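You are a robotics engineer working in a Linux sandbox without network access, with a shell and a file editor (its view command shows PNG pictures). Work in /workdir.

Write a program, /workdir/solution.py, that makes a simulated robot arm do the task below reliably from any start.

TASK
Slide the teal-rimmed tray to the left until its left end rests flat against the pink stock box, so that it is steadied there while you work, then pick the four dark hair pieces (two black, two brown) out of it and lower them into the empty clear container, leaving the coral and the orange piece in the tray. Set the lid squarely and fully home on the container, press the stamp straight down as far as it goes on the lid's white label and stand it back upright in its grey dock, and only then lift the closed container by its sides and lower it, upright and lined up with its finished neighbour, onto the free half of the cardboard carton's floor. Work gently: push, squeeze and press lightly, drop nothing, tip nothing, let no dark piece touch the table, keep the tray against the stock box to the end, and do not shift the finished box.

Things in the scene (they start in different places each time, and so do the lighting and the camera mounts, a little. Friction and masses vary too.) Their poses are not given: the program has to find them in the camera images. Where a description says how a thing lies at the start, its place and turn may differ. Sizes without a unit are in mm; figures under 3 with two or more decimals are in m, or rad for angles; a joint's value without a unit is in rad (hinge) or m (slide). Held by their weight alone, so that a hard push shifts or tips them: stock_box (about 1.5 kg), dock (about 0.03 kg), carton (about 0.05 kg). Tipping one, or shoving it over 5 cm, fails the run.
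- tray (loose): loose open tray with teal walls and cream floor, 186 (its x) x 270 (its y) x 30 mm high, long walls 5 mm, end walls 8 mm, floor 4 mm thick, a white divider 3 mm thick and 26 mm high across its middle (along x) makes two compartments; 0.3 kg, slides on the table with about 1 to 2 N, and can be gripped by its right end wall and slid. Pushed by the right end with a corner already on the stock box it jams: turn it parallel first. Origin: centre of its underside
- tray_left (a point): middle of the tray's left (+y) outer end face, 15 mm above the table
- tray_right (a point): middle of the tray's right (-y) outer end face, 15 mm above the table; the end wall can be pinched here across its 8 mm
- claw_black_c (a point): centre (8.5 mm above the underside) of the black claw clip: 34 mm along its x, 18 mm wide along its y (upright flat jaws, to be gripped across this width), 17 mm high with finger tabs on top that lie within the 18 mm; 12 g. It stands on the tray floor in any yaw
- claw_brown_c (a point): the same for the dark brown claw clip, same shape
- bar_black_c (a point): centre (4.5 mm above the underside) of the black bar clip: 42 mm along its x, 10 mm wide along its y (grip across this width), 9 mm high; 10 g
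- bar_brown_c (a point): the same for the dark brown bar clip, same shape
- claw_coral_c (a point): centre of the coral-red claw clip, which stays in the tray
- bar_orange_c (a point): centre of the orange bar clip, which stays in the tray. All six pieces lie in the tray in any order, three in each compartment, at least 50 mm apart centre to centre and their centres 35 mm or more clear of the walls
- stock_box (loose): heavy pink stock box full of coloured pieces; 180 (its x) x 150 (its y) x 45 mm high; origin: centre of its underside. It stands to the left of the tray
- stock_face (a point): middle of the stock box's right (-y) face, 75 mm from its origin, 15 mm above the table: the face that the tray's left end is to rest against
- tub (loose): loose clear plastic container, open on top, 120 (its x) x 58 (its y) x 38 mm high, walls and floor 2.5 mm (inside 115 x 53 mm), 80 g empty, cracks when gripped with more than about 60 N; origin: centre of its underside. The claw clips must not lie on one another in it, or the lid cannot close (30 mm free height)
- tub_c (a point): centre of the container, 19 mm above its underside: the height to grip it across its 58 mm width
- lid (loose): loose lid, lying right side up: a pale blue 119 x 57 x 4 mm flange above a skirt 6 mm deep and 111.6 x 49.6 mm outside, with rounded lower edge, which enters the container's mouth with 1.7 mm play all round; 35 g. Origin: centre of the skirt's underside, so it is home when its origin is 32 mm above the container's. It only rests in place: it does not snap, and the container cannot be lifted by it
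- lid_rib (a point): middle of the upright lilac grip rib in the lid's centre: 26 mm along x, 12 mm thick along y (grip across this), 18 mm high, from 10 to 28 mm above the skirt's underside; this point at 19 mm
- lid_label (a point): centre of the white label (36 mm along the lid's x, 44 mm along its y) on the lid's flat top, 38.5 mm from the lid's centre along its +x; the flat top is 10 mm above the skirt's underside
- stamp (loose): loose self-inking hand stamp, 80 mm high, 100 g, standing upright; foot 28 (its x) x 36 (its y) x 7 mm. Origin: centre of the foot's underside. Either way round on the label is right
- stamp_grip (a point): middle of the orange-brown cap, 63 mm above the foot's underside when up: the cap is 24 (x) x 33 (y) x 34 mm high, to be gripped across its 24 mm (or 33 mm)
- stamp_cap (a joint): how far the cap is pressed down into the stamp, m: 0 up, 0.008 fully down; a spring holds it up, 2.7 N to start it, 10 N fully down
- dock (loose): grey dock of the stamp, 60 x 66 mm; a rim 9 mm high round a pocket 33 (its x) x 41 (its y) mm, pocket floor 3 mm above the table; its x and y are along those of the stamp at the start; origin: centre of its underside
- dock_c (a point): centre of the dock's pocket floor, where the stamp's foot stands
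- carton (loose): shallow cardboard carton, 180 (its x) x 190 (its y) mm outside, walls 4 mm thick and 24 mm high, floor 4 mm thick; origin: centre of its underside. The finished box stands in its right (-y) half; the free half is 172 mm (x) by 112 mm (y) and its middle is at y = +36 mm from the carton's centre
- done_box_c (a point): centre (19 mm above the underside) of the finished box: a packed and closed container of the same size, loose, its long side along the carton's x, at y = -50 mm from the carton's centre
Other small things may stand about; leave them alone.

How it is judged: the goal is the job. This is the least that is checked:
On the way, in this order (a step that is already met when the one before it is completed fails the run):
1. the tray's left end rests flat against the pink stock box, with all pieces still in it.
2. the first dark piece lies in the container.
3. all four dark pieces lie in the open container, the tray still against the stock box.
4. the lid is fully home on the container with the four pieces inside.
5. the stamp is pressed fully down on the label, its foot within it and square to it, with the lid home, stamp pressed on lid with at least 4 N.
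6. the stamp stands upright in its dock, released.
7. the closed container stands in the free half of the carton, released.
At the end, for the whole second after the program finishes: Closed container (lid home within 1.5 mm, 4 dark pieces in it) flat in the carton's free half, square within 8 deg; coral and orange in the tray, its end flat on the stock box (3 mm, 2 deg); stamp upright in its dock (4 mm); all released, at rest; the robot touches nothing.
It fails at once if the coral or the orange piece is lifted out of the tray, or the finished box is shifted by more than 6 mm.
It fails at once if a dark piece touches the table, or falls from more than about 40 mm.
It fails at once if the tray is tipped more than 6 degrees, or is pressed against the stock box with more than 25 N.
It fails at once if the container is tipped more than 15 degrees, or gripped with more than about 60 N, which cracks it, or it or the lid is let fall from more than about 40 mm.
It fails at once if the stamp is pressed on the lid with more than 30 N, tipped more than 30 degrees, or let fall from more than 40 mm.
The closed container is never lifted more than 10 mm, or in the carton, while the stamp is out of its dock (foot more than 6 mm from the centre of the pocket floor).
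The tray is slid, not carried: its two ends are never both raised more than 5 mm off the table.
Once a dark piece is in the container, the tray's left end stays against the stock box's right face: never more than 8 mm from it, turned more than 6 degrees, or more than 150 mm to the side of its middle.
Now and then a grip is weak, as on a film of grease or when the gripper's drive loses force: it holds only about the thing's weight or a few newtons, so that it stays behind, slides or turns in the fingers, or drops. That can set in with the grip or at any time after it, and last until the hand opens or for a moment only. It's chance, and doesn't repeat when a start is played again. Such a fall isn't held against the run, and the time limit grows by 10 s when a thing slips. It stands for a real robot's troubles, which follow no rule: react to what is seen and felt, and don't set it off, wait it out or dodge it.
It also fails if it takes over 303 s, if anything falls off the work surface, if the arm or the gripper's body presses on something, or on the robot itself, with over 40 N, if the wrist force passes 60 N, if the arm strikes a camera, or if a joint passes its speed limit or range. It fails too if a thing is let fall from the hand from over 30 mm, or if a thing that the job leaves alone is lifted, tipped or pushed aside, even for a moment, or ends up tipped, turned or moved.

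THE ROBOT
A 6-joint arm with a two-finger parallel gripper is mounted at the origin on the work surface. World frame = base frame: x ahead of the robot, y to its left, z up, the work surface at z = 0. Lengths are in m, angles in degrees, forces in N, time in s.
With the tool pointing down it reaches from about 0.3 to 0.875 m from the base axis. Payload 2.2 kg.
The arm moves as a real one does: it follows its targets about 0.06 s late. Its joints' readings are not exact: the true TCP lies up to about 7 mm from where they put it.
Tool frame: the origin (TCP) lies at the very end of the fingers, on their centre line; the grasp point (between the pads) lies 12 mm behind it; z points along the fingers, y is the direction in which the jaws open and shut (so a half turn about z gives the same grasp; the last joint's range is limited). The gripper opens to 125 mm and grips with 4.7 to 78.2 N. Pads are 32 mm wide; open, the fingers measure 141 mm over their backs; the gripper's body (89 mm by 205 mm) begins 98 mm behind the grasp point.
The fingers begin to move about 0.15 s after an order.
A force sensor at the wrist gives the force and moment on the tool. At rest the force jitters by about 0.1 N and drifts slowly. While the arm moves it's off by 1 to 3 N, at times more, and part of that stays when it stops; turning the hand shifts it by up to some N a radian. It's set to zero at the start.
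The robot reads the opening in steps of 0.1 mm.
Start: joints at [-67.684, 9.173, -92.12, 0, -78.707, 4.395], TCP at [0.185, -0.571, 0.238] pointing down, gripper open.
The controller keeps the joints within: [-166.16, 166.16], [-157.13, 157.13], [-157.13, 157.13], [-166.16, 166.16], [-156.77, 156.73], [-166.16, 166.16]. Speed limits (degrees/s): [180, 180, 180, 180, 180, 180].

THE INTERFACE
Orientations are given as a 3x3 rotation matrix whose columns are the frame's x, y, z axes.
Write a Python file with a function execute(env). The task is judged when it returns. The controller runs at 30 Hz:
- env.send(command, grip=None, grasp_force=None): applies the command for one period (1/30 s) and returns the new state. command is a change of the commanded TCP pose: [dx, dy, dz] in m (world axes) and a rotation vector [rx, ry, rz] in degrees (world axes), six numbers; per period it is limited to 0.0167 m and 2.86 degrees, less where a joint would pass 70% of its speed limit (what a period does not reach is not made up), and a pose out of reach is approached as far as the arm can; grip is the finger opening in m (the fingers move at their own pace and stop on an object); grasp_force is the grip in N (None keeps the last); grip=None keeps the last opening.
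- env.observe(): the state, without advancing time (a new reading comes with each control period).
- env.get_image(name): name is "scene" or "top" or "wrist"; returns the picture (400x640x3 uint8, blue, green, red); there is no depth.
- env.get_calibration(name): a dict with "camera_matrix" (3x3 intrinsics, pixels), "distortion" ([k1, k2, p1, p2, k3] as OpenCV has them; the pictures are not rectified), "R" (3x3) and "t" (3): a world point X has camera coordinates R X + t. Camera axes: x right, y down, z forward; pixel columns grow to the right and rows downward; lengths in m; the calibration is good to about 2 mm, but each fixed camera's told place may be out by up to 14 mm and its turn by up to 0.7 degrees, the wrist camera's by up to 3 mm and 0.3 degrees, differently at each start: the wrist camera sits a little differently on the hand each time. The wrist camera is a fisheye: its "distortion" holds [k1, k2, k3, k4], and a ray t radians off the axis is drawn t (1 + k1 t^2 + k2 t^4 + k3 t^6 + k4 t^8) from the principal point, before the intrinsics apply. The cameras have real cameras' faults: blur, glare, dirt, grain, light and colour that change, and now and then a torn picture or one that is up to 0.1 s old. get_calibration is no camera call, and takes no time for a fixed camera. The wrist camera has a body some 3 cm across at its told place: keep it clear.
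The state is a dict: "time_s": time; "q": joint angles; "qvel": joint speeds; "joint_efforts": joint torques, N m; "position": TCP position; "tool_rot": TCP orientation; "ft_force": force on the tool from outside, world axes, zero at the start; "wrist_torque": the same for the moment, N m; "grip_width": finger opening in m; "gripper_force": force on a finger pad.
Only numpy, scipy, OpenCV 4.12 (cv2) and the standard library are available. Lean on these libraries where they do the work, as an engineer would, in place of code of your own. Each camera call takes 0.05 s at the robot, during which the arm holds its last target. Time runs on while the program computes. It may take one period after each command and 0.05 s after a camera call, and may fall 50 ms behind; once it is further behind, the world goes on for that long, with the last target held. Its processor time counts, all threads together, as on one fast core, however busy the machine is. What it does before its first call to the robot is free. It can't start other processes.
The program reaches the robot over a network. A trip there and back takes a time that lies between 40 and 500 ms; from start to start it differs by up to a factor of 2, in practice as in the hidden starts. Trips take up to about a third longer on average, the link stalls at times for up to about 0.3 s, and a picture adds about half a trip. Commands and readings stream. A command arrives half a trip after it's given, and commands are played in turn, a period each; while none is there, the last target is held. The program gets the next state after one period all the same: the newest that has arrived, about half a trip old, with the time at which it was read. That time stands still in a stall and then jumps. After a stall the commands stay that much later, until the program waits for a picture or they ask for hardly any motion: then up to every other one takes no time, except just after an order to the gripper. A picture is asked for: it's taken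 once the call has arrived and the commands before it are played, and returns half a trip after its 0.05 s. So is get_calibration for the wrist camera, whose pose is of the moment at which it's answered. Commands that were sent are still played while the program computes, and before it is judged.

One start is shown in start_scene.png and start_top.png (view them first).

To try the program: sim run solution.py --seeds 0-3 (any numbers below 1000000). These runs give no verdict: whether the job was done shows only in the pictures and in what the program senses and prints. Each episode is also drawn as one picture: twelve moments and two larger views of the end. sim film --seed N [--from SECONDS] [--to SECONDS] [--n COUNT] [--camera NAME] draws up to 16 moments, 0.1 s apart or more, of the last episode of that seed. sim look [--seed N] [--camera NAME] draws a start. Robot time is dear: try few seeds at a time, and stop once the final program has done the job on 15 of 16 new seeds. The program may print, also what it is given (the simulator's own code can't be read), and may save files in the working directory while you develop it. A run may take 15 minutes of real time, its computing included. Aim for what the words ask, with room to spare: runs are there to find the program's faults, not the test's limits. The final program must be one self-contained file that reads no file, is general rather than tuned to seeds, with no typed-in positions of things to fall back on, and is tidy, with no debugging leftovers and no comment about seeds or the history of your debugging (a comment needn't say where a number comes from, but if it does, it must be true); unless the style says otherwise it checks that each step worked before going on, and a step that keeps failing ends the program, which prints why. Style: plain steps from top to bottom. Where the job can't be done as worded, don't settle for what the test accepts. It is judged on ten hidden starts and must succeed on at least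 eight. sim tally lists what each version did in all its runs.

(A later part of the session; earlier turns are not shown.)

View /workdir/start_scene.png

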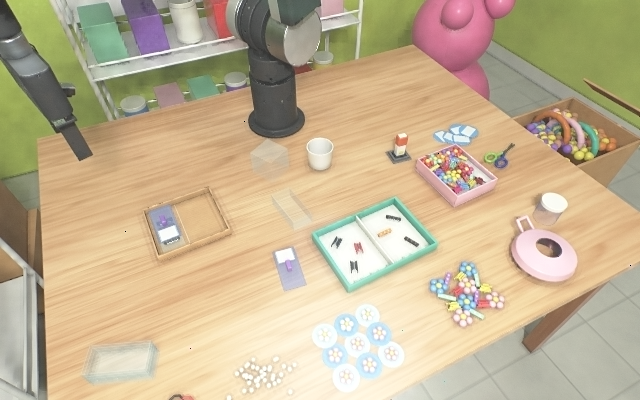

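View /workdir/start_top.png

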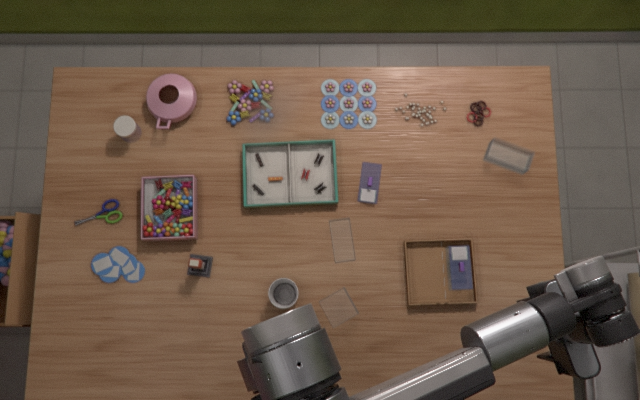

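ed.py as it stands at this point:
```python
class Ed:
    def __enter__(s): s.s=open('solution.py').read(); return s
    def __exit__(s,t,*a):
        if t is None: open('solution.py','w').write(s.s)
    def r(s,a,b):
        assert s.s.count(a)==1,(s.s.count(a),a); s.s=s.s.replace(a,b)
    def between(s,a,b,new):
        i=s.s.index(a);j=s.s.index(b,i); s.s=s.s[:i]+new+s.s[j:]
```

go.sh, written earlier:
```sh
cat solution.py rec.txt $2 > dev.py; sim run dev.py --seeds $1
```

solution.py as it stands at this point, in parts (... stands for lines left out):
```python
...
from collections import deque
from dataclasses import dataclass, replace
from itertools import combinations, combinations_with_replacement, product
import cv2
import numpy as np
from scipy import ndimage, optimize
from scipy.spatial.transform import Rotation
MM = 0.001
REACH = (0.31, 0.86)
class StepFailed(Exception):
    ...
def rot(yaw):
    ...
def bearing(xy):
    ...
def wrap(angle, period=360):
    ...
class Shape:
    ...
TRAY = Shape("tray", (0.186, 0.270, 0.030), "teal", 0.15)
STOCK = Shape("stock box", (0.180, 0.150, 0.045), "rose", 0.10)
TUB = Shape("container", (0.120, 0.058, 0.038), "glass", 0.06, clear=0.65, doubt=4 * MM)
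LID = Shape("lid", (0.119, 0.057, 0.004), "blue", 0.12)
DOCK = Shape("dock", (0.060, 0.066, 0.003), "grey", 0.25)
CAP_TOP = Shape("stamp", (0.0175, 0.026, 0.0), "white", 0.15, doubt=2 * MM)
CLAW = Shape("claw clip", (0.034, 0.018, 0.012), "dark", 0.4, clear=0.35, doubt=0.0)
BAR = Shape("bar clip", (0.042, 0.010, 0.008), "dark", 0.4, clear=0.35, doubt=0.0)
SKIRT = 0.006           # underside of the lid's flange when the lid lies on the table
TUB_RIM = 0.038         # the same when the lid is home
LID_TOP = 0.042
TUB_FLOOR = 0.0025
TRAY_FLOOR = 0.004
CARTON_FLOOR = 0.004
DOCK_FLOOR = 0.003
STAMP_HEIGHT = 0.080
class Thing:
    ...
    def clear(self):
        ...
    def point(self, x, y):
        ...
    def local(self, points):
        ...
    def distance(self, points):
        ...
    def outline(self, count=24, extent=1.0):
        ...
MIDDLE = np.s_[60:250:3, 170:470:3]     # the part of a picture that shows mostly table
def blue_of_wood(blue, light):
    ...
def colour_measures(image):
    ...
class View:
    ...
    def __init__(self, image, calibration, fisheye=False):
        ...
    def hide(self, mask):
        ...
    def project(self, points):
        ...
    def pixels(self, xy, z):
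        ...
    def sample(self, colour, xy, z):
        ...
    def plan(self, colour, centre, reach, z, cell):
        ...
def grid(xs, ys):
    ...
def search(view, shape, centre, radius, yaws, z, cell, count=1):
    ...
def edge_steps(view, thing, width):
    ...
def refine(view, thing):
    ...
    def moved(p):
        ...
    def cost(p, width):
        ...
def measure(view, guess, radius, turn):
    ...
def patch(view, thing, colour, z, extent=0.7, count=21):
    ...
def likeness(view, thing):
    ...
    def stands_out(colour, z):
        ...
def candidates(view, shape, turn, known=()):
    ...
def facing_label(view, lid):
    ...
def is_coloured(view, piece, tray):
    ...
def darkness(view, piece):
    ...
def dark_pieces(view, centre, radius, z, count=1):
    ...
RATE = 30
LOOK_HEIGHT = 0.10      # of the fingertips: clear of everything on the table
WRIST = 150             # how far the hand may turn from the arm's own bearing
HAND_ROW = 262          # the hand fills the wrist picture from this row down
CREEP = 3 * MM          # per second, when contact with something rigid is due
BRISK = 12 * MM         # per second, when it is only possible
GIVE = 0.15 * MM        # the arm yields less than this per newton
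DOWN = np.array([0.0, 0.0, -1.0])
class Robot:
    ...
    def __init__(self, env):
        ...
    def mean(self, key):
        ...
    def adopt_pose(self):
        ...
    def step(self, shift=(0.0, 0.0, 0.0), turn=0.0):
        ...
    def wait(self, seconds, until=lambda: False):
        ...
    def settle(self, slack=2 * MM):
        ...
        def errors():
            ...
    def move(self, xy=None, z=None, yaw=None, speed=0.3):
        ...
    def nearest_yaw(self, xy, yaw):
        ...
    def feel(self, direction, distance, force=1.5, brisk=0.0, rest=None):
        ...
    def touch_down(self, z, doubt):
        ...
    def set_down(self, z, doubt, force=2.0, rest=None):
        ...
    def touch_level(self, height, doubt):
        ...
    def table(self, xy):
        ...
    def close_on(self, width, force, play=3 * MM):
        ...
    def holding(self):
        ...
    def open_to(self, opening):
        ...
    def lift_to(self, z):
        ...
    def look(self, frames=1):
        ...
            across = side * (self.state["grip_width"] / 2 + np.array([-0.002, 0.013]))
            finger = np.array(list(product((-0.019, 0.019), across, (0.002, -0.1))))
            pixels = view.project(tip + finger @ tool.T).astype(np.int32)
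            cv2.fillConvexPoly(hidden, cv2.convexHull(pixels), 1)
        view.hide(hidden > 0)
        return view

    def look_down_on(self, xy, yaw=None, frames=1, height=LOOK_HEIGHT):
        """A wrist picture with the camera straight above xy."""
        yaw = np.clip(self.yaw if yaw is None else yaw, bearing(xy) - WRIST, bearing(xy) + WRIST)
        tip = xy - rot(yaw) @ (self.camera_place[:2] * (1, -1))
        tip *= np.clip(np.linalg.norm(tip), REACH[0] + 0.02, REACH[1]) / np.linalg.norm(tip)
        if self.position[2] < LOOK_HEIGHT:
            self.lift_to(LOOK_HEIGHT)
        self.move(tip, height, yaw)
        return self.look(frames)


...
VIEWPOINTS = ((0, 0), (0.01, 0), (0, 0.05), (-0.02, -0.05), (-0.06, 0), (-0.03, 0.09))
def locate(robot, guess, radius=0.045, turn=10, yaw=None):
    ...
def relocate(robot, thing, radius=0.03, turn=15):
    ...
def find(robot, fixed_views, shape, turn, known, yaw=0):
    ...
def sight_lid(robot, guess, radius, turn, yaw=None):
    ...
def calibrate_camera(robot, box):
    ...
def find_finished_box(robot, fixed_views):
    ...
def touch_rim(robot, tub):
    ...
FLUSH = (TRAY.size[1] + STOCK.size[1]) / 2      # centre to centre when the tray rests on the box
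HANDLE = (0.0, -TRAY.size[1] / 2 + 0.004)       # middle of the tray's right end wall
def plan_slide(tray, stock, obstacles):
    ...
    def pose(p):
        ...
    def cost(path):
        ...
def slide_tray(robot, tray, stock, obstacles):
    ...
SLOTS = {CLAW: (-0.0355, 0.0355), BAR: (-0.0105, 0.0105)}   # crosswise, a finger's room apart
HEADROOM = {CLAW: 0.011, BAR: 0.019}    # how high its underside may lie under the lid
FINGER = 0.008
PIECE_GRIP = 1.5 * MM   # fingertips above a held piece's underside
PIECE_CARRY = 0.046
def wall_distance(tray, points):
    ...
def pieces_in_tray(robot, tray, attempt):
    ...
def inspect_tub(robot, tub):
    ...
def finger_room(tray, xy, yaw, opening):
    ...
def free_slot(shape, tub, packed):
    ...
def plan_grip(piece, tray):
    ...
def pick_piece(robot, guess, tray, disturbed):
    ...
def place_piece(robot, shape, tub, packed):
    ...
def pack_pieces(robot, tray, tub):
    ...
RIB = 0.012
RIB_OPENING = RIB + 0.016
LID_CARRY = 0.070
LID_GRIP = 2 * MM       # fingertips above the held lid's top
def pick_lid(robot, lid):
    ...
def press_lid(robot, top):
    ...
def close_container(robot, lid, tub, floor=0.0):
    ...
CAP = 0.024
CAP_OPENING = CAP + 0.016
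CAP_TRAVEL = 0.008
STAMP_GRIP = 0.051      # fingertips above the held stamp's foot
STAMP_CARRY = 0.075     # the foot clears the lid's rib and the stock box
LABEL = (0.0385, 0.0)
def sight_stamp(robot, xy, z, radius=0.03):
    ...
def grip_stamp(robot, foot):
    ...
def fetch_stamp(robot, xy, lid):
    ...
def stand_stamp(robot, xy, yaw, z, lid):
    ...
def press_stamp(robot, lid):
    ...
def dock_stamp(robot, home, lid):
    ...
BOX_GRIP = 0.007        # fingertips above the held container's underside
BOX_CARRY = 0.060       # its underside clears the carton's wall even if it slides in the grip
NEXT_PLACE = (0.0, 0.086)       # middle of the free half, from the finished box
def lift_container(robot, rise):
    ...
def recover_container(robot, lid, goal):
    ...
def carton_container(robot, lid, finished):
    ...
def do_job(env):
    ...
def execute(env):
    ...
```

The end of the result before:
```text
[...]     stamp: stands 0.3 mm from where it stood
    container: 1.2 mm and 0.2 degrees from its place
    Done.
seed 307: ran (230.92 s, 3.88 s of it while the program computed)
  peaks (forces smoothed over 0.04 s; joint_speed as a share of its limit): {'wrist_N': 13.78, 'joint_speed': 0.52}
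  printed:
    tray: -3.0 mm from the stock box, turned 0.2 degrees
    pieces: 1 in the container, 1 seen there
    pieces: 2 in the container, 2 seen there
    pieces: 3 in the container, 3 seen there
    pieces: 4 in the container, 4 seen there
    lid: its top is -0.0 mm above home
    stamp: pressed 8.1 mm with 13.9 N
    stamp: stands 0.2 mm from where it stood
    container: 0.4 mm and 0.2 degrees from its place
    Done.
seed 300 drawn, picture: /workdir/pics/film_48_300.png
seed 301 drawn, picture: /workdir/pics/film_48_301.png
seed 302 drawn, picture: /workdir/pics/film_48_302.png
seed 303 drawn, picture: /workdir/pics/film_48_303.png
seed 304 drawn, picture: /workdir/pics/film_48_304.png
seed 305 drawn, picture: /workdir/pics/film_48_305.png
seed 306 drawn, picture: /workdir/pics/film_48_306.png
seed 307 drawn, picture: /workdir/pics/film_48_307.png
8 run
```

```bash
cd /workdir && sim run solution.py --seeds 308-315; python3 -c "
import cv2;print(cv2.imread('pics/film_48_300.png').shape)"
```

View /workdir/pics/film_48_301.png

```text
seed 308: ran (205.52 s, 3.5 s of it while the program computed)
  peaks (forces smoothed over 0.04 s; joint_speed as a share of its limit): {'wrist_N': 14.42, 'joint_speed': 0.58}
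  printed:
    tray: -1.8 mm from the stock box, turned 0.1 degrees
    pieces: 1 in the container, 1 seen there
    pieces: 2 in the container, 2 seen there
    pieces: 3 in the container, 3 seen there
    pieces: 4 in the container, 4 seen there
    lid: its top is -0.0 mm above home
    stamp: pressed 8.1 mm with 15.1 N
    stamp: stands 0.3 mm from where it stood
    container: 0.1 mm and 0.6 degrees from its place
    Done.
seed 309: ran (207.19 s, 3.53 s of it while the program computed)
  peaks (forces smoothed over 0.04 s; joint_speed as a share of its limit): {'wrist_N': 15.75, 'joint_speed': 0.56}
  printed:
    tray: -2.4 mm from the stock box, turned -0.1 degrees
    pieces: 1 in the container, 1 seen there
    pieces: 2 in the container, 2 seen there
    pieces: 3 in the container, 3 seen there
    pieces: 4 in the container, 4 seen there
    lid: its top is -0.0 mm above home
    stamp: pressed 8.1 mm with 17.0 N
    stamp: stands 0.3 mm from where it stood
    container: 1.1 mm and -0.1 degrees from its place
    Done.
seed 310: ran (214.85 s, 3.53 s of it while the program computed)
  peaks (forces smoothed over 0.04 s; joint_speed as a share of its limit): {'wrist_N': 13.51, 'joint_speed': 0.57}
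  printed:
    tray: -1.4 mm from the stock box, turned 0.2 degrees
    pieces: 1 in the container, 1 seen there
    pieces: 2 in the container, 2 seen there
    pieces: 3 in the container, 3 seen there
    pieces: 4 in the container, 4 seen there
    lid: its top is -0.0 mm above home
    stamp: pressed 8.1 mm with 13.9 N
    stamp: stands 0.3 mm from where it stood
    container: 1.2 mm and 0.2 degrees from its place
    Done.
seed 311: ran (159.09 s, 3.8 s of it while the program computed)
  peaks (forces smoothed over 0.04 s; joint_speed as a share of its limit): {'wrist_N': 12.73, 'joint_speed': 0.51}
  printed:
    tray: -1.4 mm from the stock box, turned 0.1 degrees
    pieces: 1 in the container, 1 seen there
    pieces: 2 in the container, 2 seen there
    pieces: 3 in the container, 3 seen there
    pieces: 4 in the container, 4 seen there
    lid: its top is -0.1 mm above home
    Stopped: the stamp is not standing where it can be gripped.
seed 312: ran (208.87 s, 4.07 s of it while the program computed)
  peaks (forces smoothed over 0.04 s; joint_speed as a share of its limit): {'wrist_N': 13.96, 'joint_speed': 0.49}
  printed:
    tray: -1.7 mm from the stock box, turned 0.0 degrees
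    pieces: 1 in the container, 1 seen there
    pieces: 2 in the container, 2 seen there
    pieces: 3 in the container, 3 seen there
    pieces: 4 in the container, 4 seen there
    lid: its top is -0.0 mm above home
    stamp: pressed 8.1 mm with 13.4 N
    stamp: stands 0.5 mm from where it stood
    container: 0.3 mm and 0.1 degrees from its place
    Done.
seed 313: ran (214.29 s, 4.06 s of it while the program computed)
  peaks (forces smoothed over 0.04 s; joint_speed as a share of its limit): {'wrist_N': 16.14, 'joint_speed': 0.56}
  printed:
    tray: -2.0 mm from the stock box, turned 0.2 degrees
    pieces: 1 in the container, 1 seen there
    pieces: 2 in the container, 2 seen there
    pieces: 3 in the container, 3 seen there
    pieces: 4 in the container, 4 seen there
    lid: its top is 0.0 mm above home
    stamp: pressed 8.1 mm with 17.2 N
    stamp: stands 0.5 mm from where it stood
    container: 0.5 mm and 0.5 degrees from its place
    Done.
seed 314: ran (111.22 s, 8.07 s of it while the program computed)
  peaks (forces smoothed over 0.04 s; joint_speed as a share of its limit): {'wrist_N': 12.0, 'joint_speed': 0.49}
  printed:
    tray: -0.7 mm from the stock box, turned -0.0 degrees
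    pieces: 1 in the container, 1 seen there
    pieces: none came up
    pieces: none came up
    pieces: none came up
    pieces: none came up
    pieces: none came up
    pieces: none came up
    pieces: none came up
    pieces: none came up
    pieces: none came up
    Stopped: only 1 of the four dark pieces could be put in the container.
seed 315: ran (214.75 s, 4.05 s of it while the program computed)
  peaks (forces smoothed over 0.04 s; joint_speed as a share of its limit): {'wrist_N': 14.42, 'joint_speed': 0.53}
  printed:
    tray: -1.7 mm from the stock box, turned -0.0 degrees
    pieces: 1 in the container, 1 seen there
    pieces: 2 in the container, 2 seen there
    pieces: 3 in the container, 3 seen there
    pieces: 4 in the container, 4 seen there
    lid: its top is -0.0 mm above home
    stamp: pressed 8.1 mm with 14.2 N
    stamp: stands 0.4 mm from where it stood
    container: 0.9 mm and 0.1 degrees from its place
    Done.
seed 308 drawn, picture: /workdir/pics/film_56_308.png
seed 309 drawn, picture: /workdir/pics/film_56_309.png
seed 310 drawn, picture: /workdir/pics/film_56_310.png
seed 311 drawn, picture: /workdir/pics/film_56_311.png
seed 312 drawn, picture: /workdir/pics/film_56_312.png
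seed 313 drawn, picture: /workdir/pics/film_56_313.png
seed 314 drawn, picture: /workdir/pics/film_56_314.png
seed 315 drawn, picture: /workdir/pics/film_56_315.png
8 run
(1125, 1200, 3)
```

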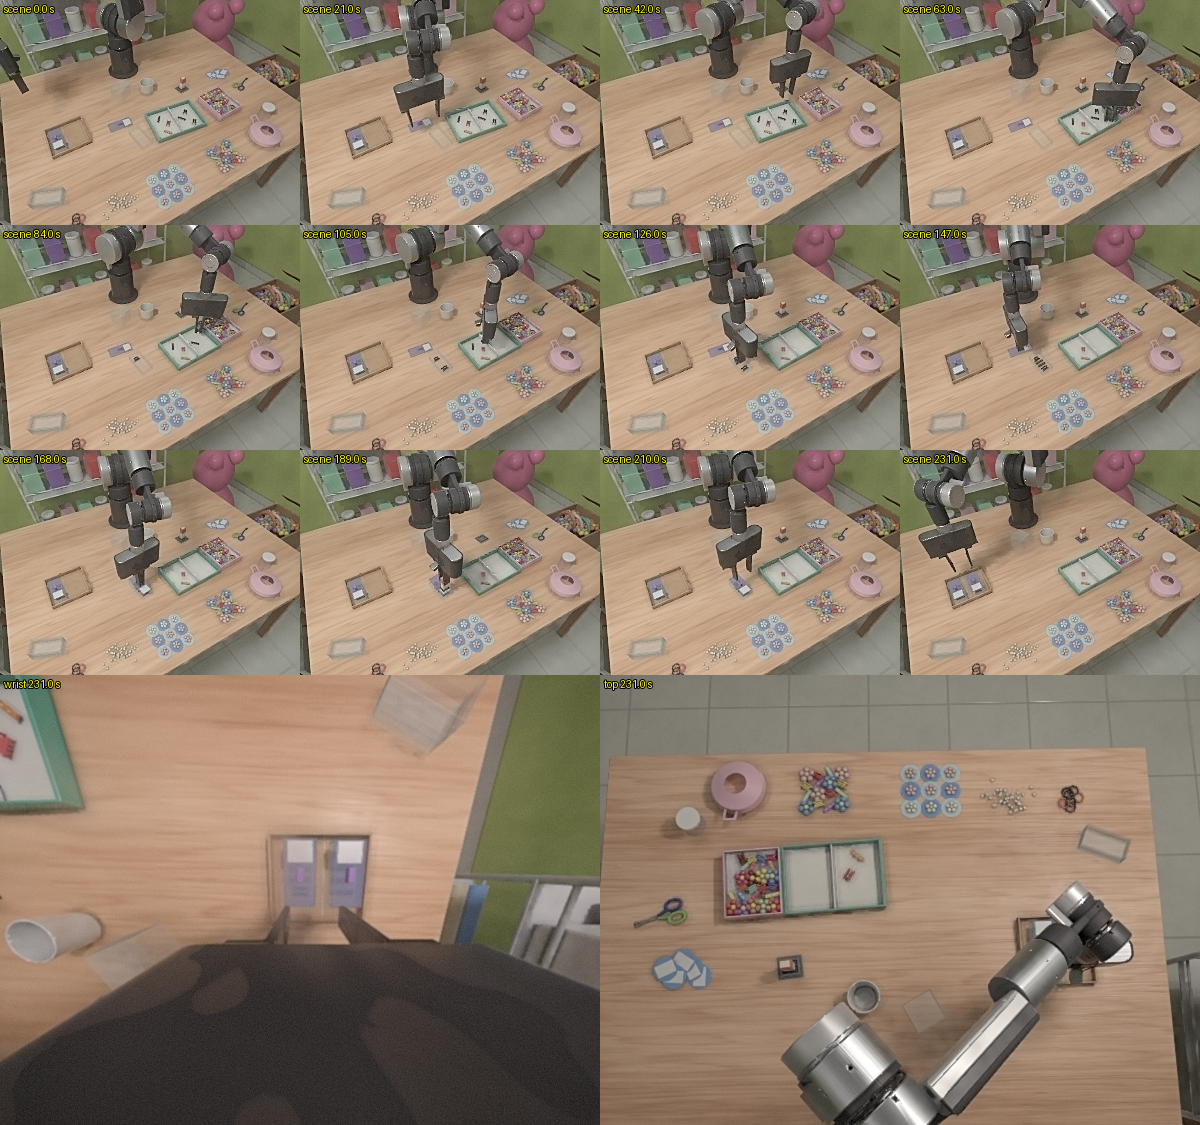

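View /workdir/pics/film_56_311.png

View /workdir/pics/film_56_314.png

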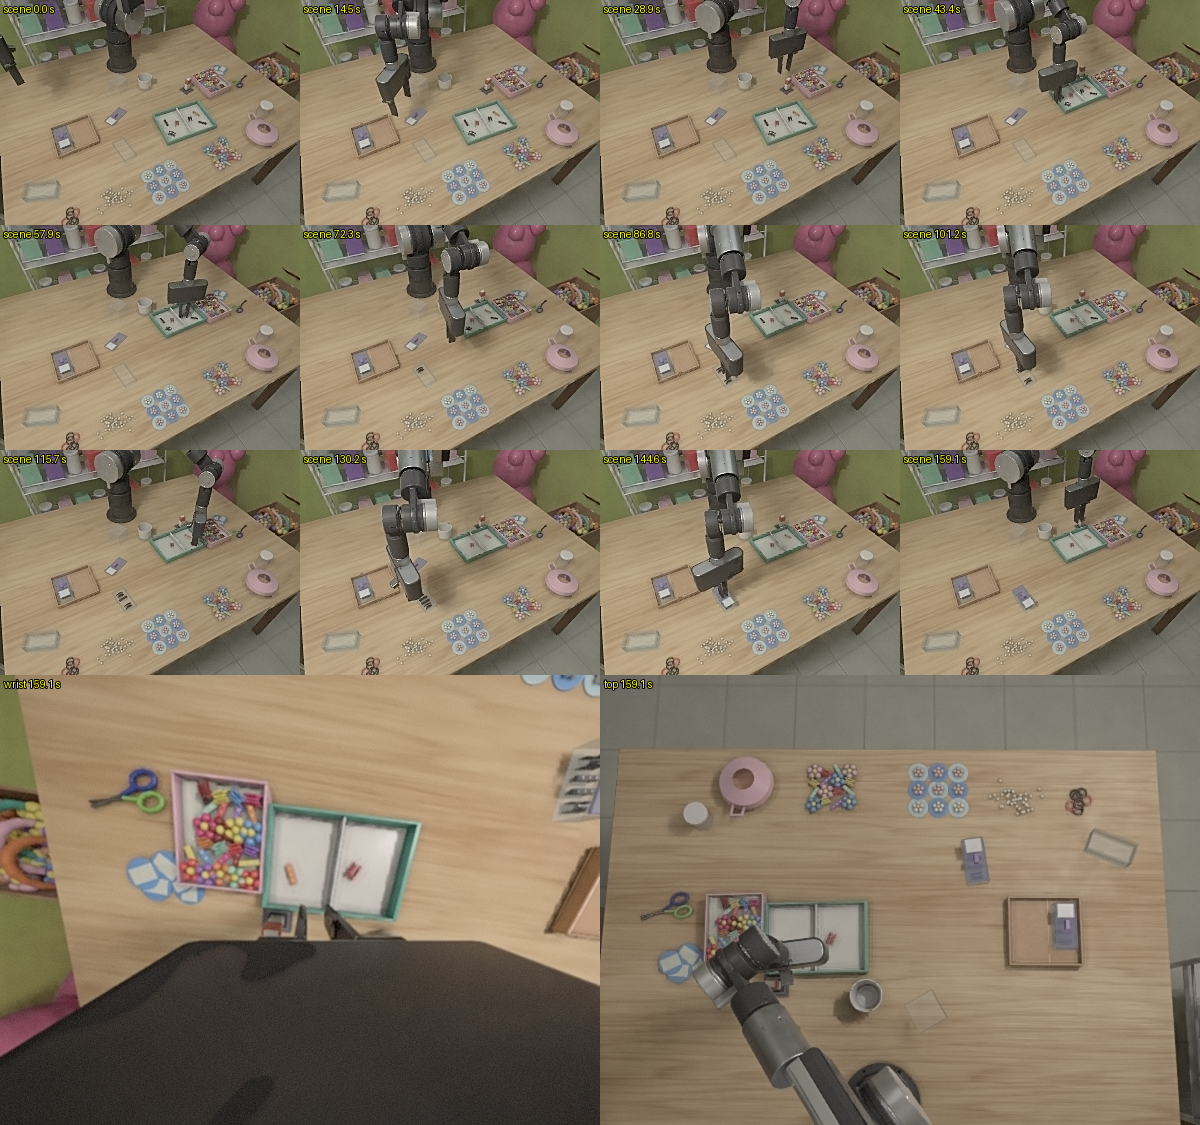

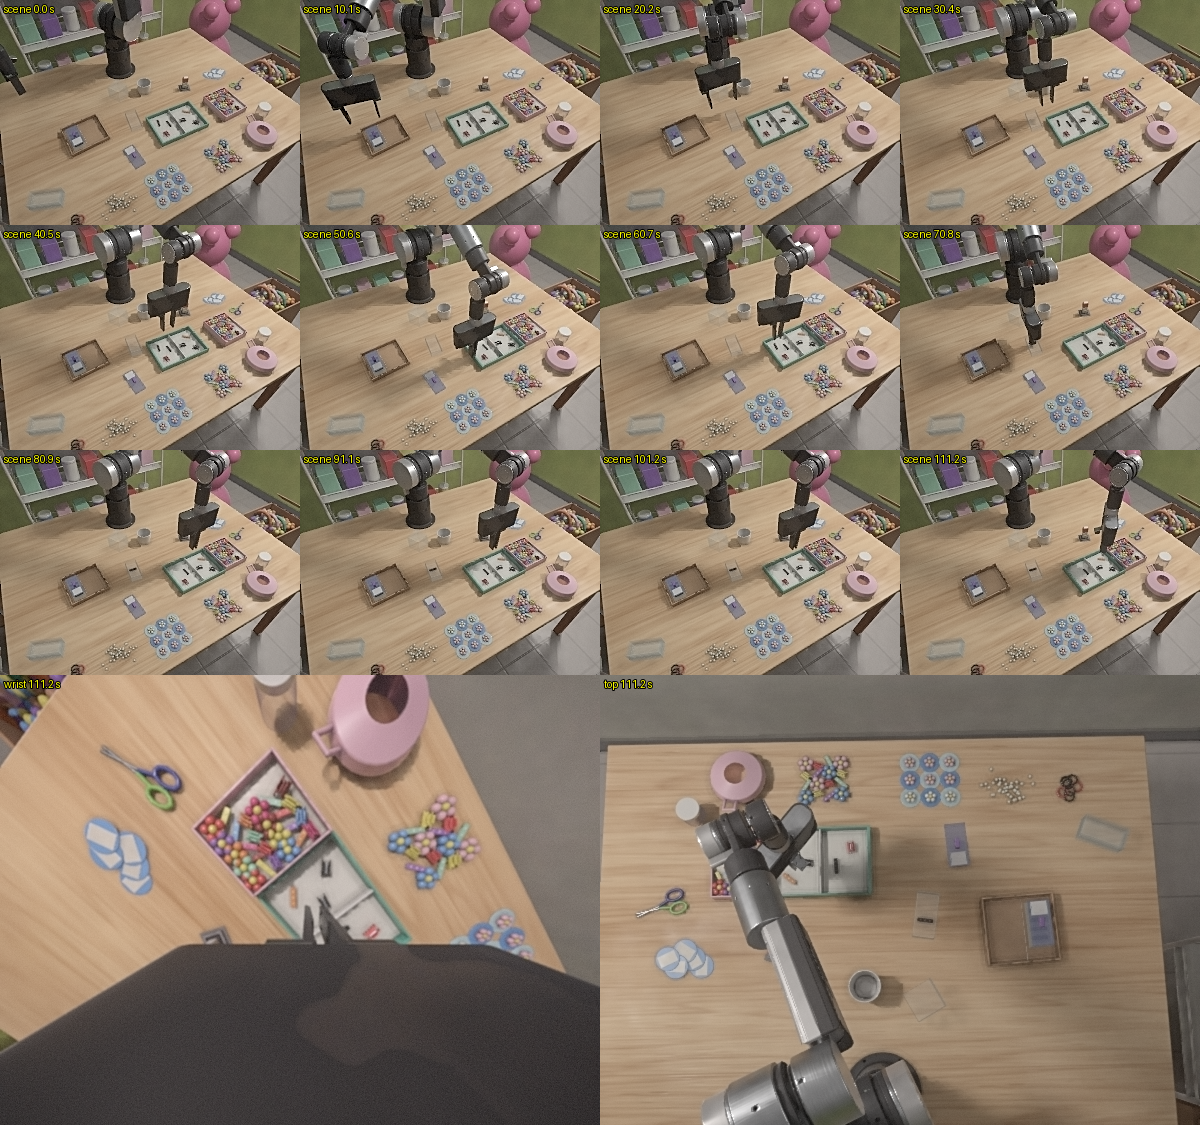

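```bash
cd /workdir && cp solution.py v_300.py && grep -n "def look_down_on" -A10 solution.py && python3 - <<'E'
from ed import Ed
with Ed() as e:
    e.between('        """A wrist picture with the camera straight above xy."""','        if self.position[2] < LOOK_HEIGHT:','''        """A wrist picture from straight above xy; the hand turns from yaw if the reach demands it."""
        yaw = np.clip(self.yaw if yaw is None else yaw, bearing(xy) - WRIST, bearing(xy) + WRIST)
        yaws = np.append(yaw, bearing(xy) + np.arange(-WRIST, WRIST + 1, 5))
        for yaw in yaws[np.argsort(np.abs(yaws - yaw))]:
            tip = xy - rot(yaw) @ (self.camera_place[:2] * (1, -1))
            if REACH[0] < np.linalg.norm(tip) < REACH[1]:
                break
        else:
            raise StepFailed("a place that must be looked at is out of reach")
''')
E
sh go.sh 311,314; cat show.py
```

```text
522:    def look_down_on(self, xy, yaw=None, frames=1, height=LOOK_HEIGHT):
523-        """A wrist picture with the camera straight above xy."""
524-        yaw = np.clip(self.yaw if yaw is None else yaw, bearing(xy) - WRIST, bearing(xy) + WRIST)
525-        tip = xy - rot(yaw) @ (self.camera_place[:2] * (1, -1))
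526-        tip *= np.clip(np.linalg.norm(tip), REACH[0] + 0.02, REACH[1]) / np.linalg.norm(tip)
527-        if self.position[2] < LOOK_HEIGHT:
528-            self.lift_to(LOOK_HEIGHT)
529-        self.move(tip, height, yaw)
530-        return self.look(frames)
531-
532-
seed 311: ran (162.41 s, 4.34 s of it while the program computed)
  peaks (forces smoothed over 0.04 s; joint_speed as a share of its limit): {'wrist_N': 11.43, 'joint_speed': 0.51}
  printed:
      49.1 tray: -1.4 mm from the stock box, turned 0.1 degrees
      71.0 pieces: 1 in the container, 1 seen there
      88.4 pieces: 2 in the container, 2 seen there
     108.6 pieces: 3 in the container, 3 seen there
     132.2 pieces: 4 in the container, 4 seen there
     153.5 lid: its top is -0.1 mm above home
     160.6 Stopped: the stamp is not standing where it can be gripped.
    KEY 48330 cam [  65.8  -20.  -204.1] touch [[620.9, -236.5, -4.1], [408.2, 213.4, -3.2], [387.4, 90.1, -3.1], [452.5, 261.5, -3.5]]
seed 314: ran (108.59 s, 6.99 s of it while the program computed)
  peaks (forces smoothed over 0.04 s; joint_speed as a share of its limit): {'wrist_N': 12.7, 'joint_speed': 0.5}
  printed:
      54.5 tray: -0.8 mm from the stock box, turned -0.1 degrees
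      75.5 pieces: 1 in the container, 1 seen there
      78.4 pieces: none came up
      80.8 pieces: none came up
      86.7 pieces: none came up
      88.7 pieces: none came up
      90.8 pieces: none came up
      96.7 pieces: none came up
      98.7 pieces: none came up
     100.7 pieces: none came up
     106.8 pieces: none came up
     106.8 Stopped: only 1 of the four dark pieces could be put in the container.
    KEY 70472 cam [  66.   -19.6 -201.9] touch [[447.3, -118.7, -3.4], [558.8, 71.0, -3.6]]
seed 311 drawn, picture: /workdir/pics/film_58_311.png
seed 314 drawn, picture: /workdir/pics/film_58_314.png
2 run
import sys,pickle
from solution import *
import solution
from mont import mont
np.set_printoptions(precision=1,suppress=True,linewidth=200)
SH={s.name:s for s in vars(solution).values() if isinstance(s,Shape)}
def load(k): return pickle.load(open(f'd/r{k}.pkl','rb'))
def draw(im,v,t,col,k=1,off=(0,0),txt=True):
    p=(v.pixels(t.outline(8)[0],t.z+t.shape.size[2])-off+.5)*k-.5
    cv2.polylines(im,list(np.round(p*16).astype(np.int32)),False,col,1,cv2.LINE_AA,4)
    if txt:cv2.putText(im,'%.2f'%t.score,tuple(p[0,0].astype(int)),0,.4,col)
def tile(r,fits=None,k=1.3,box=(170,40,470,270)):
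    v=View(r['im'],r['cal'],True);big=cv2.resize(r['im'][box[1]:box[3],box[0]:box[2]],None,fx=k,fy=k,interpolation=cv2.INTER_CUBIC)
    big=cv2.convertScaleAbs(big,alpha=max(1,130/big.mean()))
    for t in (fits if fits is not None else [Thing(SH[f[0]],*f[1:]) for f in r['fits']]):
        if t.score>.25 or len(r['fits'])<4: draw(big,v,t,(0,0,255),k,box[:2])
    cv2.putText(big,'%.1f'%r['t'],(3,14),0,.5,(255,0,0),2);return big
if __name__=='__main__':
    D=load(sys.argv[2]);a,b=map(float,sys.argv[3:5])
    if sys.argv[1]=='v':
        V=[r for r in D['views'] if r['fish'] and a<=r['t']<=b]
        for r in V:
            for f in sorted(r['fits'],key=lambda f:-f[4])[:2]: print('%.1f'%r['t'],f[0],f[1]*1e3,'yaw %.1f z %.1f sc %.2f'%(f[2],f[3]*1e3,f[4]))
        mont([tile(r,k=1.25 if len(V)>6 else 2) for r in V],5 if len(V)>6 else 3);print([(round(t),n) for t,n in D['ev']])
    else:
        for c,s in [l for l in D['log'] if a<=l[1]['time_s']<=b][::int(sys.argv[5])]:
            print('%.2f'%s['time_s'],c[:3]*1e3,'%.1f'%c[3],s['position']*1e3,s['ft_force'],'w %.1f/%.1f f %.1f'%(c[4]*1e3,s['grip_width']*1e3,s['gripper_force']))
def mk(D,r):
    v=View(r['im'],r['cal'],True);s=min(D['log'],key=lambda l:abs(l[1]['time_s']-r['t']))[1]
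    h=np.zeros((400,640),np.uint8);h[262:]=1
    for side in(1,-1):
        f=np.array(list(product((-0.019, 0.019), side*(s['grip_width']/2+np.array([-.002,.013])), (0.002, -0.1))))
        cv2.fillConvexPoly(h,cv2.convexHull(v.project(s['position']+f@s['tool_rot'].T).astype(np.int32)),1)
    v.hide(h>0);return v
```

```bash
cd /workdir && python3 show.py v 48330 154 170 && cp m.png m1.png && python3 show.py v 70472 53 87 | tail -1 && python3 - <<'E'
from show import *
D=load('70472')
tray=[Thing(TRAY,*f[1:]) for r in D['views'] for f in r['fits'] if f[0]=='tray'][-1]
for r in D['views']:
    if r['fish'] and 54<r['t']<87:
        v=mk(D,r); floor=np.median(patch(v,tray,'green',TRAY_FLOOR)); print(round(r['t'],1))
        for p in dark_pieces(v,tray.xy,.15,TRAY_FLOOR,10):
            if tray.distance(p.xy)>-.009: continue
            red, light = (patch(v, tray, c, TRAY_FLOOR, 0.88, 60) for c in ("red", "white"))
            neutral = np.median(red[light <= max(np.log(225), np.percentile(light, 10))])
            redder = np.percentile(patch(v, p, "red", p.z + 0.008, 1.0), 88) - neutral
            darker = (np.percentile(patch(v, p, "dark", p.z + 0.008, 0.8), 65)- np.median(patch(v, p, "dark", p.z, 3.0)))
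            print('  ',p.shape.name,tray.local(p.xy)*1e3,'sc %.2f col %d redder %.2f darker %.2f green %.3f'%(p.score,is_coloured(v,p,tray),redder,darker,np.median(patch(v,p,'green',.012))-floor))
E
```

View /workdir/m1.png

View /workdir/m.png

```text
155.9 lid [ 619.  -236.5] yaw 9.3 z 33.8 sc 0.99
157.0 lid [ 619.8 -236.4] yaw 9.2 z 33.6 sc 0.99
160.0 stamp [419.7 184.5] yaw -51.0 z 82.8 sc 0.34
160.3 stamp [419.7 184.2] yaw -50.8 z 82.7 sc 0.33
160.6 stamp [419.5 184.5] yaw -51.1 z 82.8 sc 0.33
[(5, 'calibrate_camera'), (11, 'find'), (15, 'find'), (19, 'touch_rim'), (26, 'find'), (30, 'find'), (33, 'find'), (37, 'slide_tray'), (49, 'pack_pieces'), (50, 'pick_piece'), (60, 'place_piece'), (71, 'pick_piece'), (78, 'place_piece'), (88, 'pick_piece'), (98, 'place_piece'), (109, 'pick_piece'), (118, 'place_piece'), (137, 'close_container'), (157, 'fetch_stamp')]
[(6, 'calibrate_camera'), (12, 'find'), (16, 'find'), (20, 'touch_rim'), (28, 'find'), (32, 'find'), (37, 'find'), (44, 'slide_tray'), (54, 'pack_pieces'), (56, 'pick_piece'), (65, 'place_piece'), (83, 'pick_piece'), (93, 'pick_piece'), (103, 'pick_piece')]
54.5
   bar clip [-39.2 -85.6] sc 0.62 col 0 redder 0.05 darker 0.43 green -0.032
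55.6
   bar clip [-39.7 -86.4] sc 0.42 col 0 redder 0.03 darker 0.26 green -0.008
57.7
   bar clip [-40.8 -86. ] sc 0.50 col 0 redder 0.04 darker 0.37 green -0.027
   claw clip [ 40.1 -81.3] sc 0.40 col 1 redder 0.32 darker 0.39 green -0.233
75.5
78.4
80.8
82.9
   claw clip [45.6 88.4] sc 0.48 col 0 redder 0.01 darker 0.59 green 0.000
   claw clip [ 0.6 35.9] sc 0.39 col 0 redder -0.00 darker 0.30 green 0.006
85.2
86.7
```

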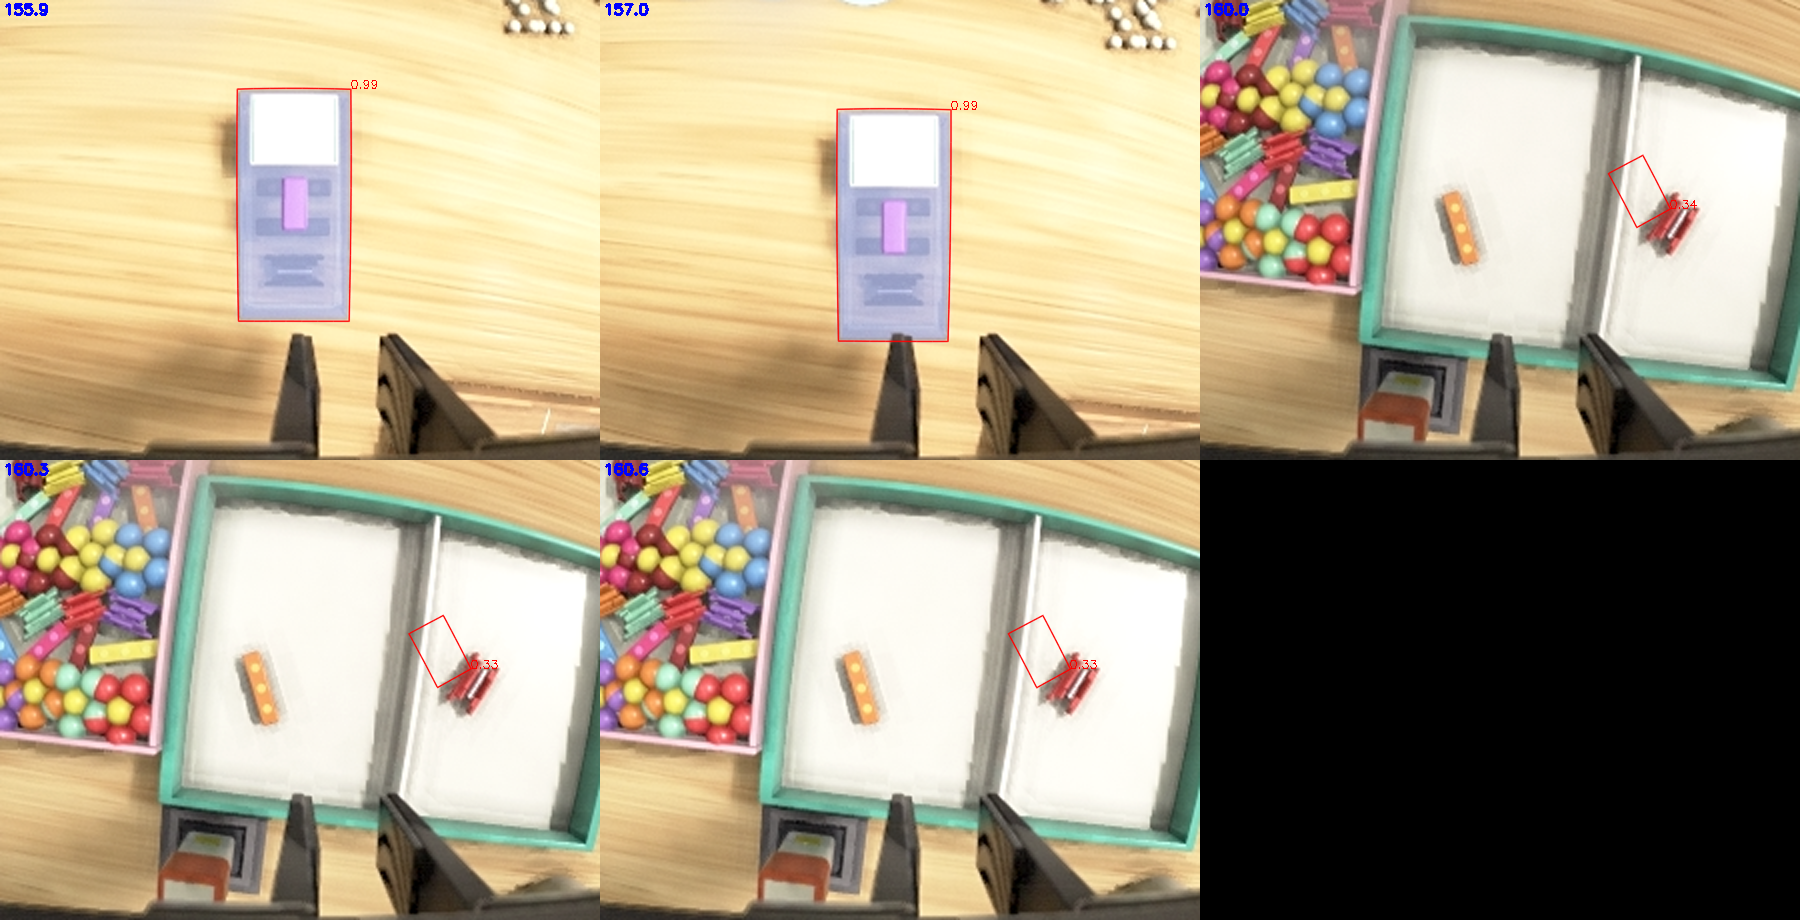

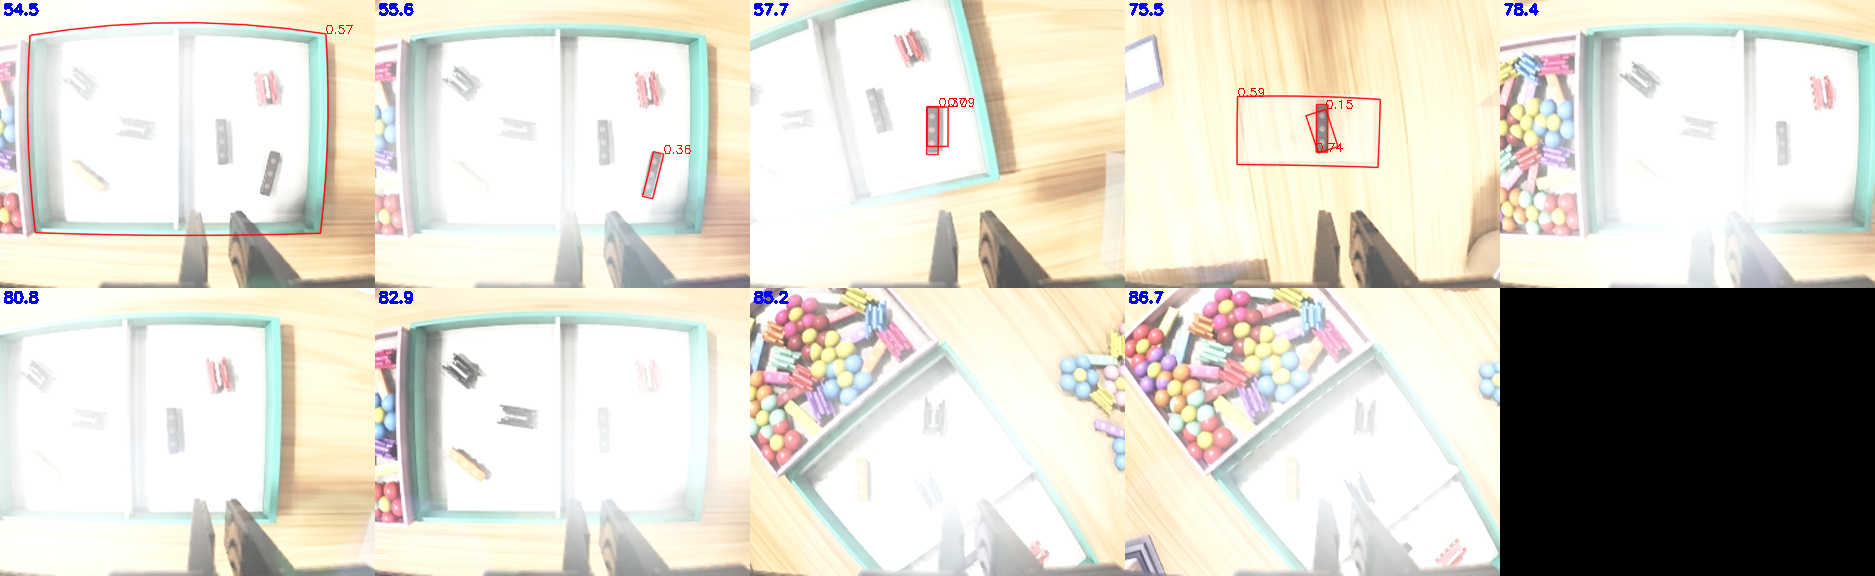

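```bash
cd /workdir && cat > lay.py <<'E'
from show import *
import glob,os
def layout(D):
    t1=[t for t,n in D['ev'] if n=='slide_tray']
    if not t1: return None
    o={}
    for r in D['views']:
        for f in r['fits']:
            if r['t']<=t1[0] and f[0] in SH: o[f[0]]=Thing(SH[f[0]],*f[1:])
    st=[f[1] for r in D['views'] for f in r['fits'] if f[0]=='stamp' and f[4]>.45 and r['t']>t1[0]]
    o['st']=st[0] if st else None
    return o
if __name__=='__main__':
  A={}
  for p in sorted(glob.glob('d/r?????.pkl'),key=os.path.getmtime):
    k=p[3:8]
    try: o=layout(load(k)); s=o['stock box']
    except Exception as e: continue
    A[k]=o
    path=plan_slide(o['tray'],s,[o['dock'],o['container'],o['lid']])
    print(k,'stock',s.xy*1e3,'%.0f'%s.yaw,'tray',s.local(o['tray'].xy)*1e3,'%.0f'%(o['tray'].yaw-s.yaw),'dock',s.local(o['dock'].xy)*1e3,'end',s.local(path[-1].xy)[:1]*1e3,len(path),'clear %.0f'%(o['dock'].distance(path[-1].outline(100)[0]).min()*1e3),'moved',None if o['st'] is None else round(np.linalg.norm(o['st']-o['dock'].xy)*1e3,1))
  pickle.dump(A,open('lays.pkl','wb'))
E
python3 lay.py; sim look --seed 311 --camera top; ls; ls pics | head -80
```

```text
01225 stock [490.4 399.6] -1 tray [  18.5 -246.4] 3 dock [-185.7  -50.6] end [0.] 1 clear 41 moved 0.3
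24440 stock [485.7 396.9] -4 tray [ 178.  -289.9] 9 dock [-117.2 -185. ] end [45.] 3 clear 22 moved 1.9
30999 stock [592.9 322. ] 2 tray [  37.4 -307. ] -2 dock [-169.   -32.7] end [0.] 1 clear 37 moved 0.5
17017 stock [579.8 383. ] 4 tray [-142.2 -244.4] -2 dock [-172.9  -25.5] end [-0.] 1 clear 44 moved 0.3
54842 stock [558.7 380.1] -3 tray [  -6.3 -260.5] 2 dock [-187.  -107.3] end [-0.] 1 clear 63 moved 0.7
94394 stock [479.1 408. ] 1 tray [  -3.9 -358. ] 0 dock [-139.9 -160.9] end [15.] 2 clear 20 moved 0.3
80666 stock [523.5 363.8] 0 tray [ -59.1 -282.3] -3 dock [-200.4  -36.7] end [-0.] 1 clear 58 moved 0.0
54465 stock [564.3 396.3] 3 tray [ -73.6 -255.8] 3 dock [-221.4  -62.4] end [0.] 1 clear 87 moved 0.5
03189 stock [531.8 302.6] 1 tray [  23.7 -293.1] -3 dock [-168.2  -65.7] end [0.] 1 clear 34 moved 1.4
56229 stock [503.5 350.6] -2 tray [  46.2 -262.5] 2 dock [-185.4  -40.6] end [-0.] 1 clear 42 moved 0.9
70472 stock [591.2 367.1] 1 tray [ -31.5 -295. ] -3 dock [-238.7  -96.7] end [-0.] 1 clear 99 moved None
48330 stock [434.2 386.9] 2 tray [ 156.9 -297.5] -6 dock [ -38.5 -140.8] end [-30.] 1 clear 20 moved None
picture: /workdir/pics/look_111.png
L
a_vision.py
d
dev.py
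ed.py
go.sh
i1.txt
i2.txt
inj.txt
lay.py
lays.pkl
m.png
m0.png
m1.png
m2.png
m3.png
m5.png
m6.png
mont.py
o1
o100
o2
o200
p0.py
p1.py
pics
pk.py
rec.txt
show.py
solution.py
st.py
start_scene.png
start_top.png
t1.py
t10.py
t2.py
t3.py
t4.py
t5.py
t6.py
t7.py
t8.py
t9.py
v.py
v_300.py
v_arcbug.py
film_11_0.png
film_11_1.png
film_11_2.png
film_11_3.png
film_15_0.png
film_15_23.png
film_15_24.png
film_15_35.png
film_18_24.png
film_18_32.png
film_18_37.png
film_19_24.png
film_1_0.png
film_20_7.png
film_21_4.png
film_22_4.png
film_2_0.png
film_30_100.png
film_30_101.png
film_30_102.png
film_30_103.png
film_30_104.png
film_30_105.png
film_30_106.png
film_30_107.png
film_38_200.png
film_38_201.png
film_38_202.png
film_38_203.png
film_38_204.png
film_38_205.png
film_38_206.png
film_38_207.png
film_40_200.png
film_40_207.png
film_48_300.png
film_48_301.png
film_48_302.png
film_48_303.png
film_48_304.png
film_48_305.png
film_48_306.png
film_48_307.png
film_4_5.png
film_4_6.png
film_56_308.png
film_56_309.png
film_56_310.png
film_56_311.png
film_56_312.png
film_56_313.png
film_56_314.png
film_56_315.png
film_58_311.png
film_58_314.png
film_5_5.png
film_6_5.png
film_7_5.png
look_1.png
look_10.png
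look_100.png
look_101.png
look_102.png
look_103.png
look_104.png
look_105.png
look_106.png
look_107.png
look_108.png
look_109.png
look_11.png
look_110.png
look_111.png
look_12.png
look_13.png
look_14.png
look_15.png
look_16.png
look_17.png
look_18.png
```

View /workdir/pics/look_111.png

```bash
cd /workdir && ls L | head; ls L | wc -l; ls d; cat mont.py; python3 -c "
from show import *
o=pickle.load(open('lays.pkl','rb'))['48330']
for k,t in o.items():
    if t: print(k,t.xy*1e3,t.yaw,t.score)"
```

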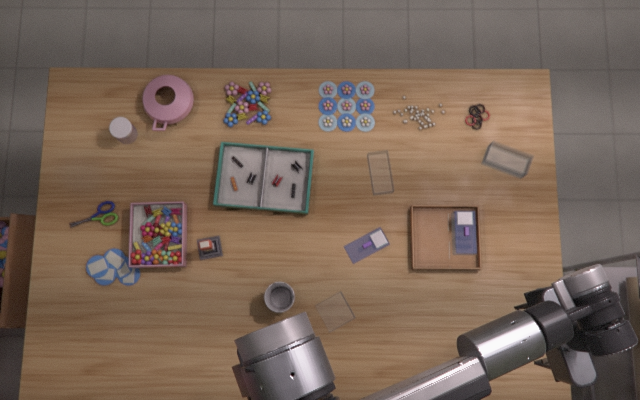

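```text
scene_0.png
scene_1.png
scene_2.png
scene_3.png
scene_4.png
scene_5.png
scene_6.png
scene_7.png
top_0.png
top_1.png
108
closed.png
old
p1_0.pkl
p1_5.pkl
p1_6.pkl
r01225.pkl
r03189.pkl
r17017.pkl
r24440.pkl
r30999.pkl
r48330.pkl
r54465.pkl
r54842.pkl
r56229.pkl
r70472.pkl
r80666.pkl
r94394.pkl
import cv2,numpy as np,sys
def mont(I,n=2,out='m.png'):
    h=max(i.shape[0] for i in I);w=max(i.shape[1] for i in I)
    I=[cv2.copyMakeBorder(i if i.ndim==3 else cv2.cvtColor(i,cv2.COLOR_GRAY2BGR),0,h-i.shape[0],0,w-i.shape[1],0) for i in I]
    while len(I)%n: I.append(I[0]*0)
    cv2.imwrite(out,np.vstack([np.hstack(I[i:i+n]) for i in range(0,len(I),n)]))
if __name__=='__main__': mont([cv2.imread(f) for f in sys.argv[3:]],int(sys.argv[2]),sys.argv[1])
lid [ 414.1 -196.9] -60.88532342746629 0.9789342085520427
container [ 621.  -236.3] 8.718860578142877 0.9854113658269246
dock [401.2 244.7] 12.091561773855211 0.957103540500005
stock box [434.2 386.9] 2.2201235340897494 0.7633850177129109
tray [602.5  95.7] -3.907467789179985 0.9828824142615
```

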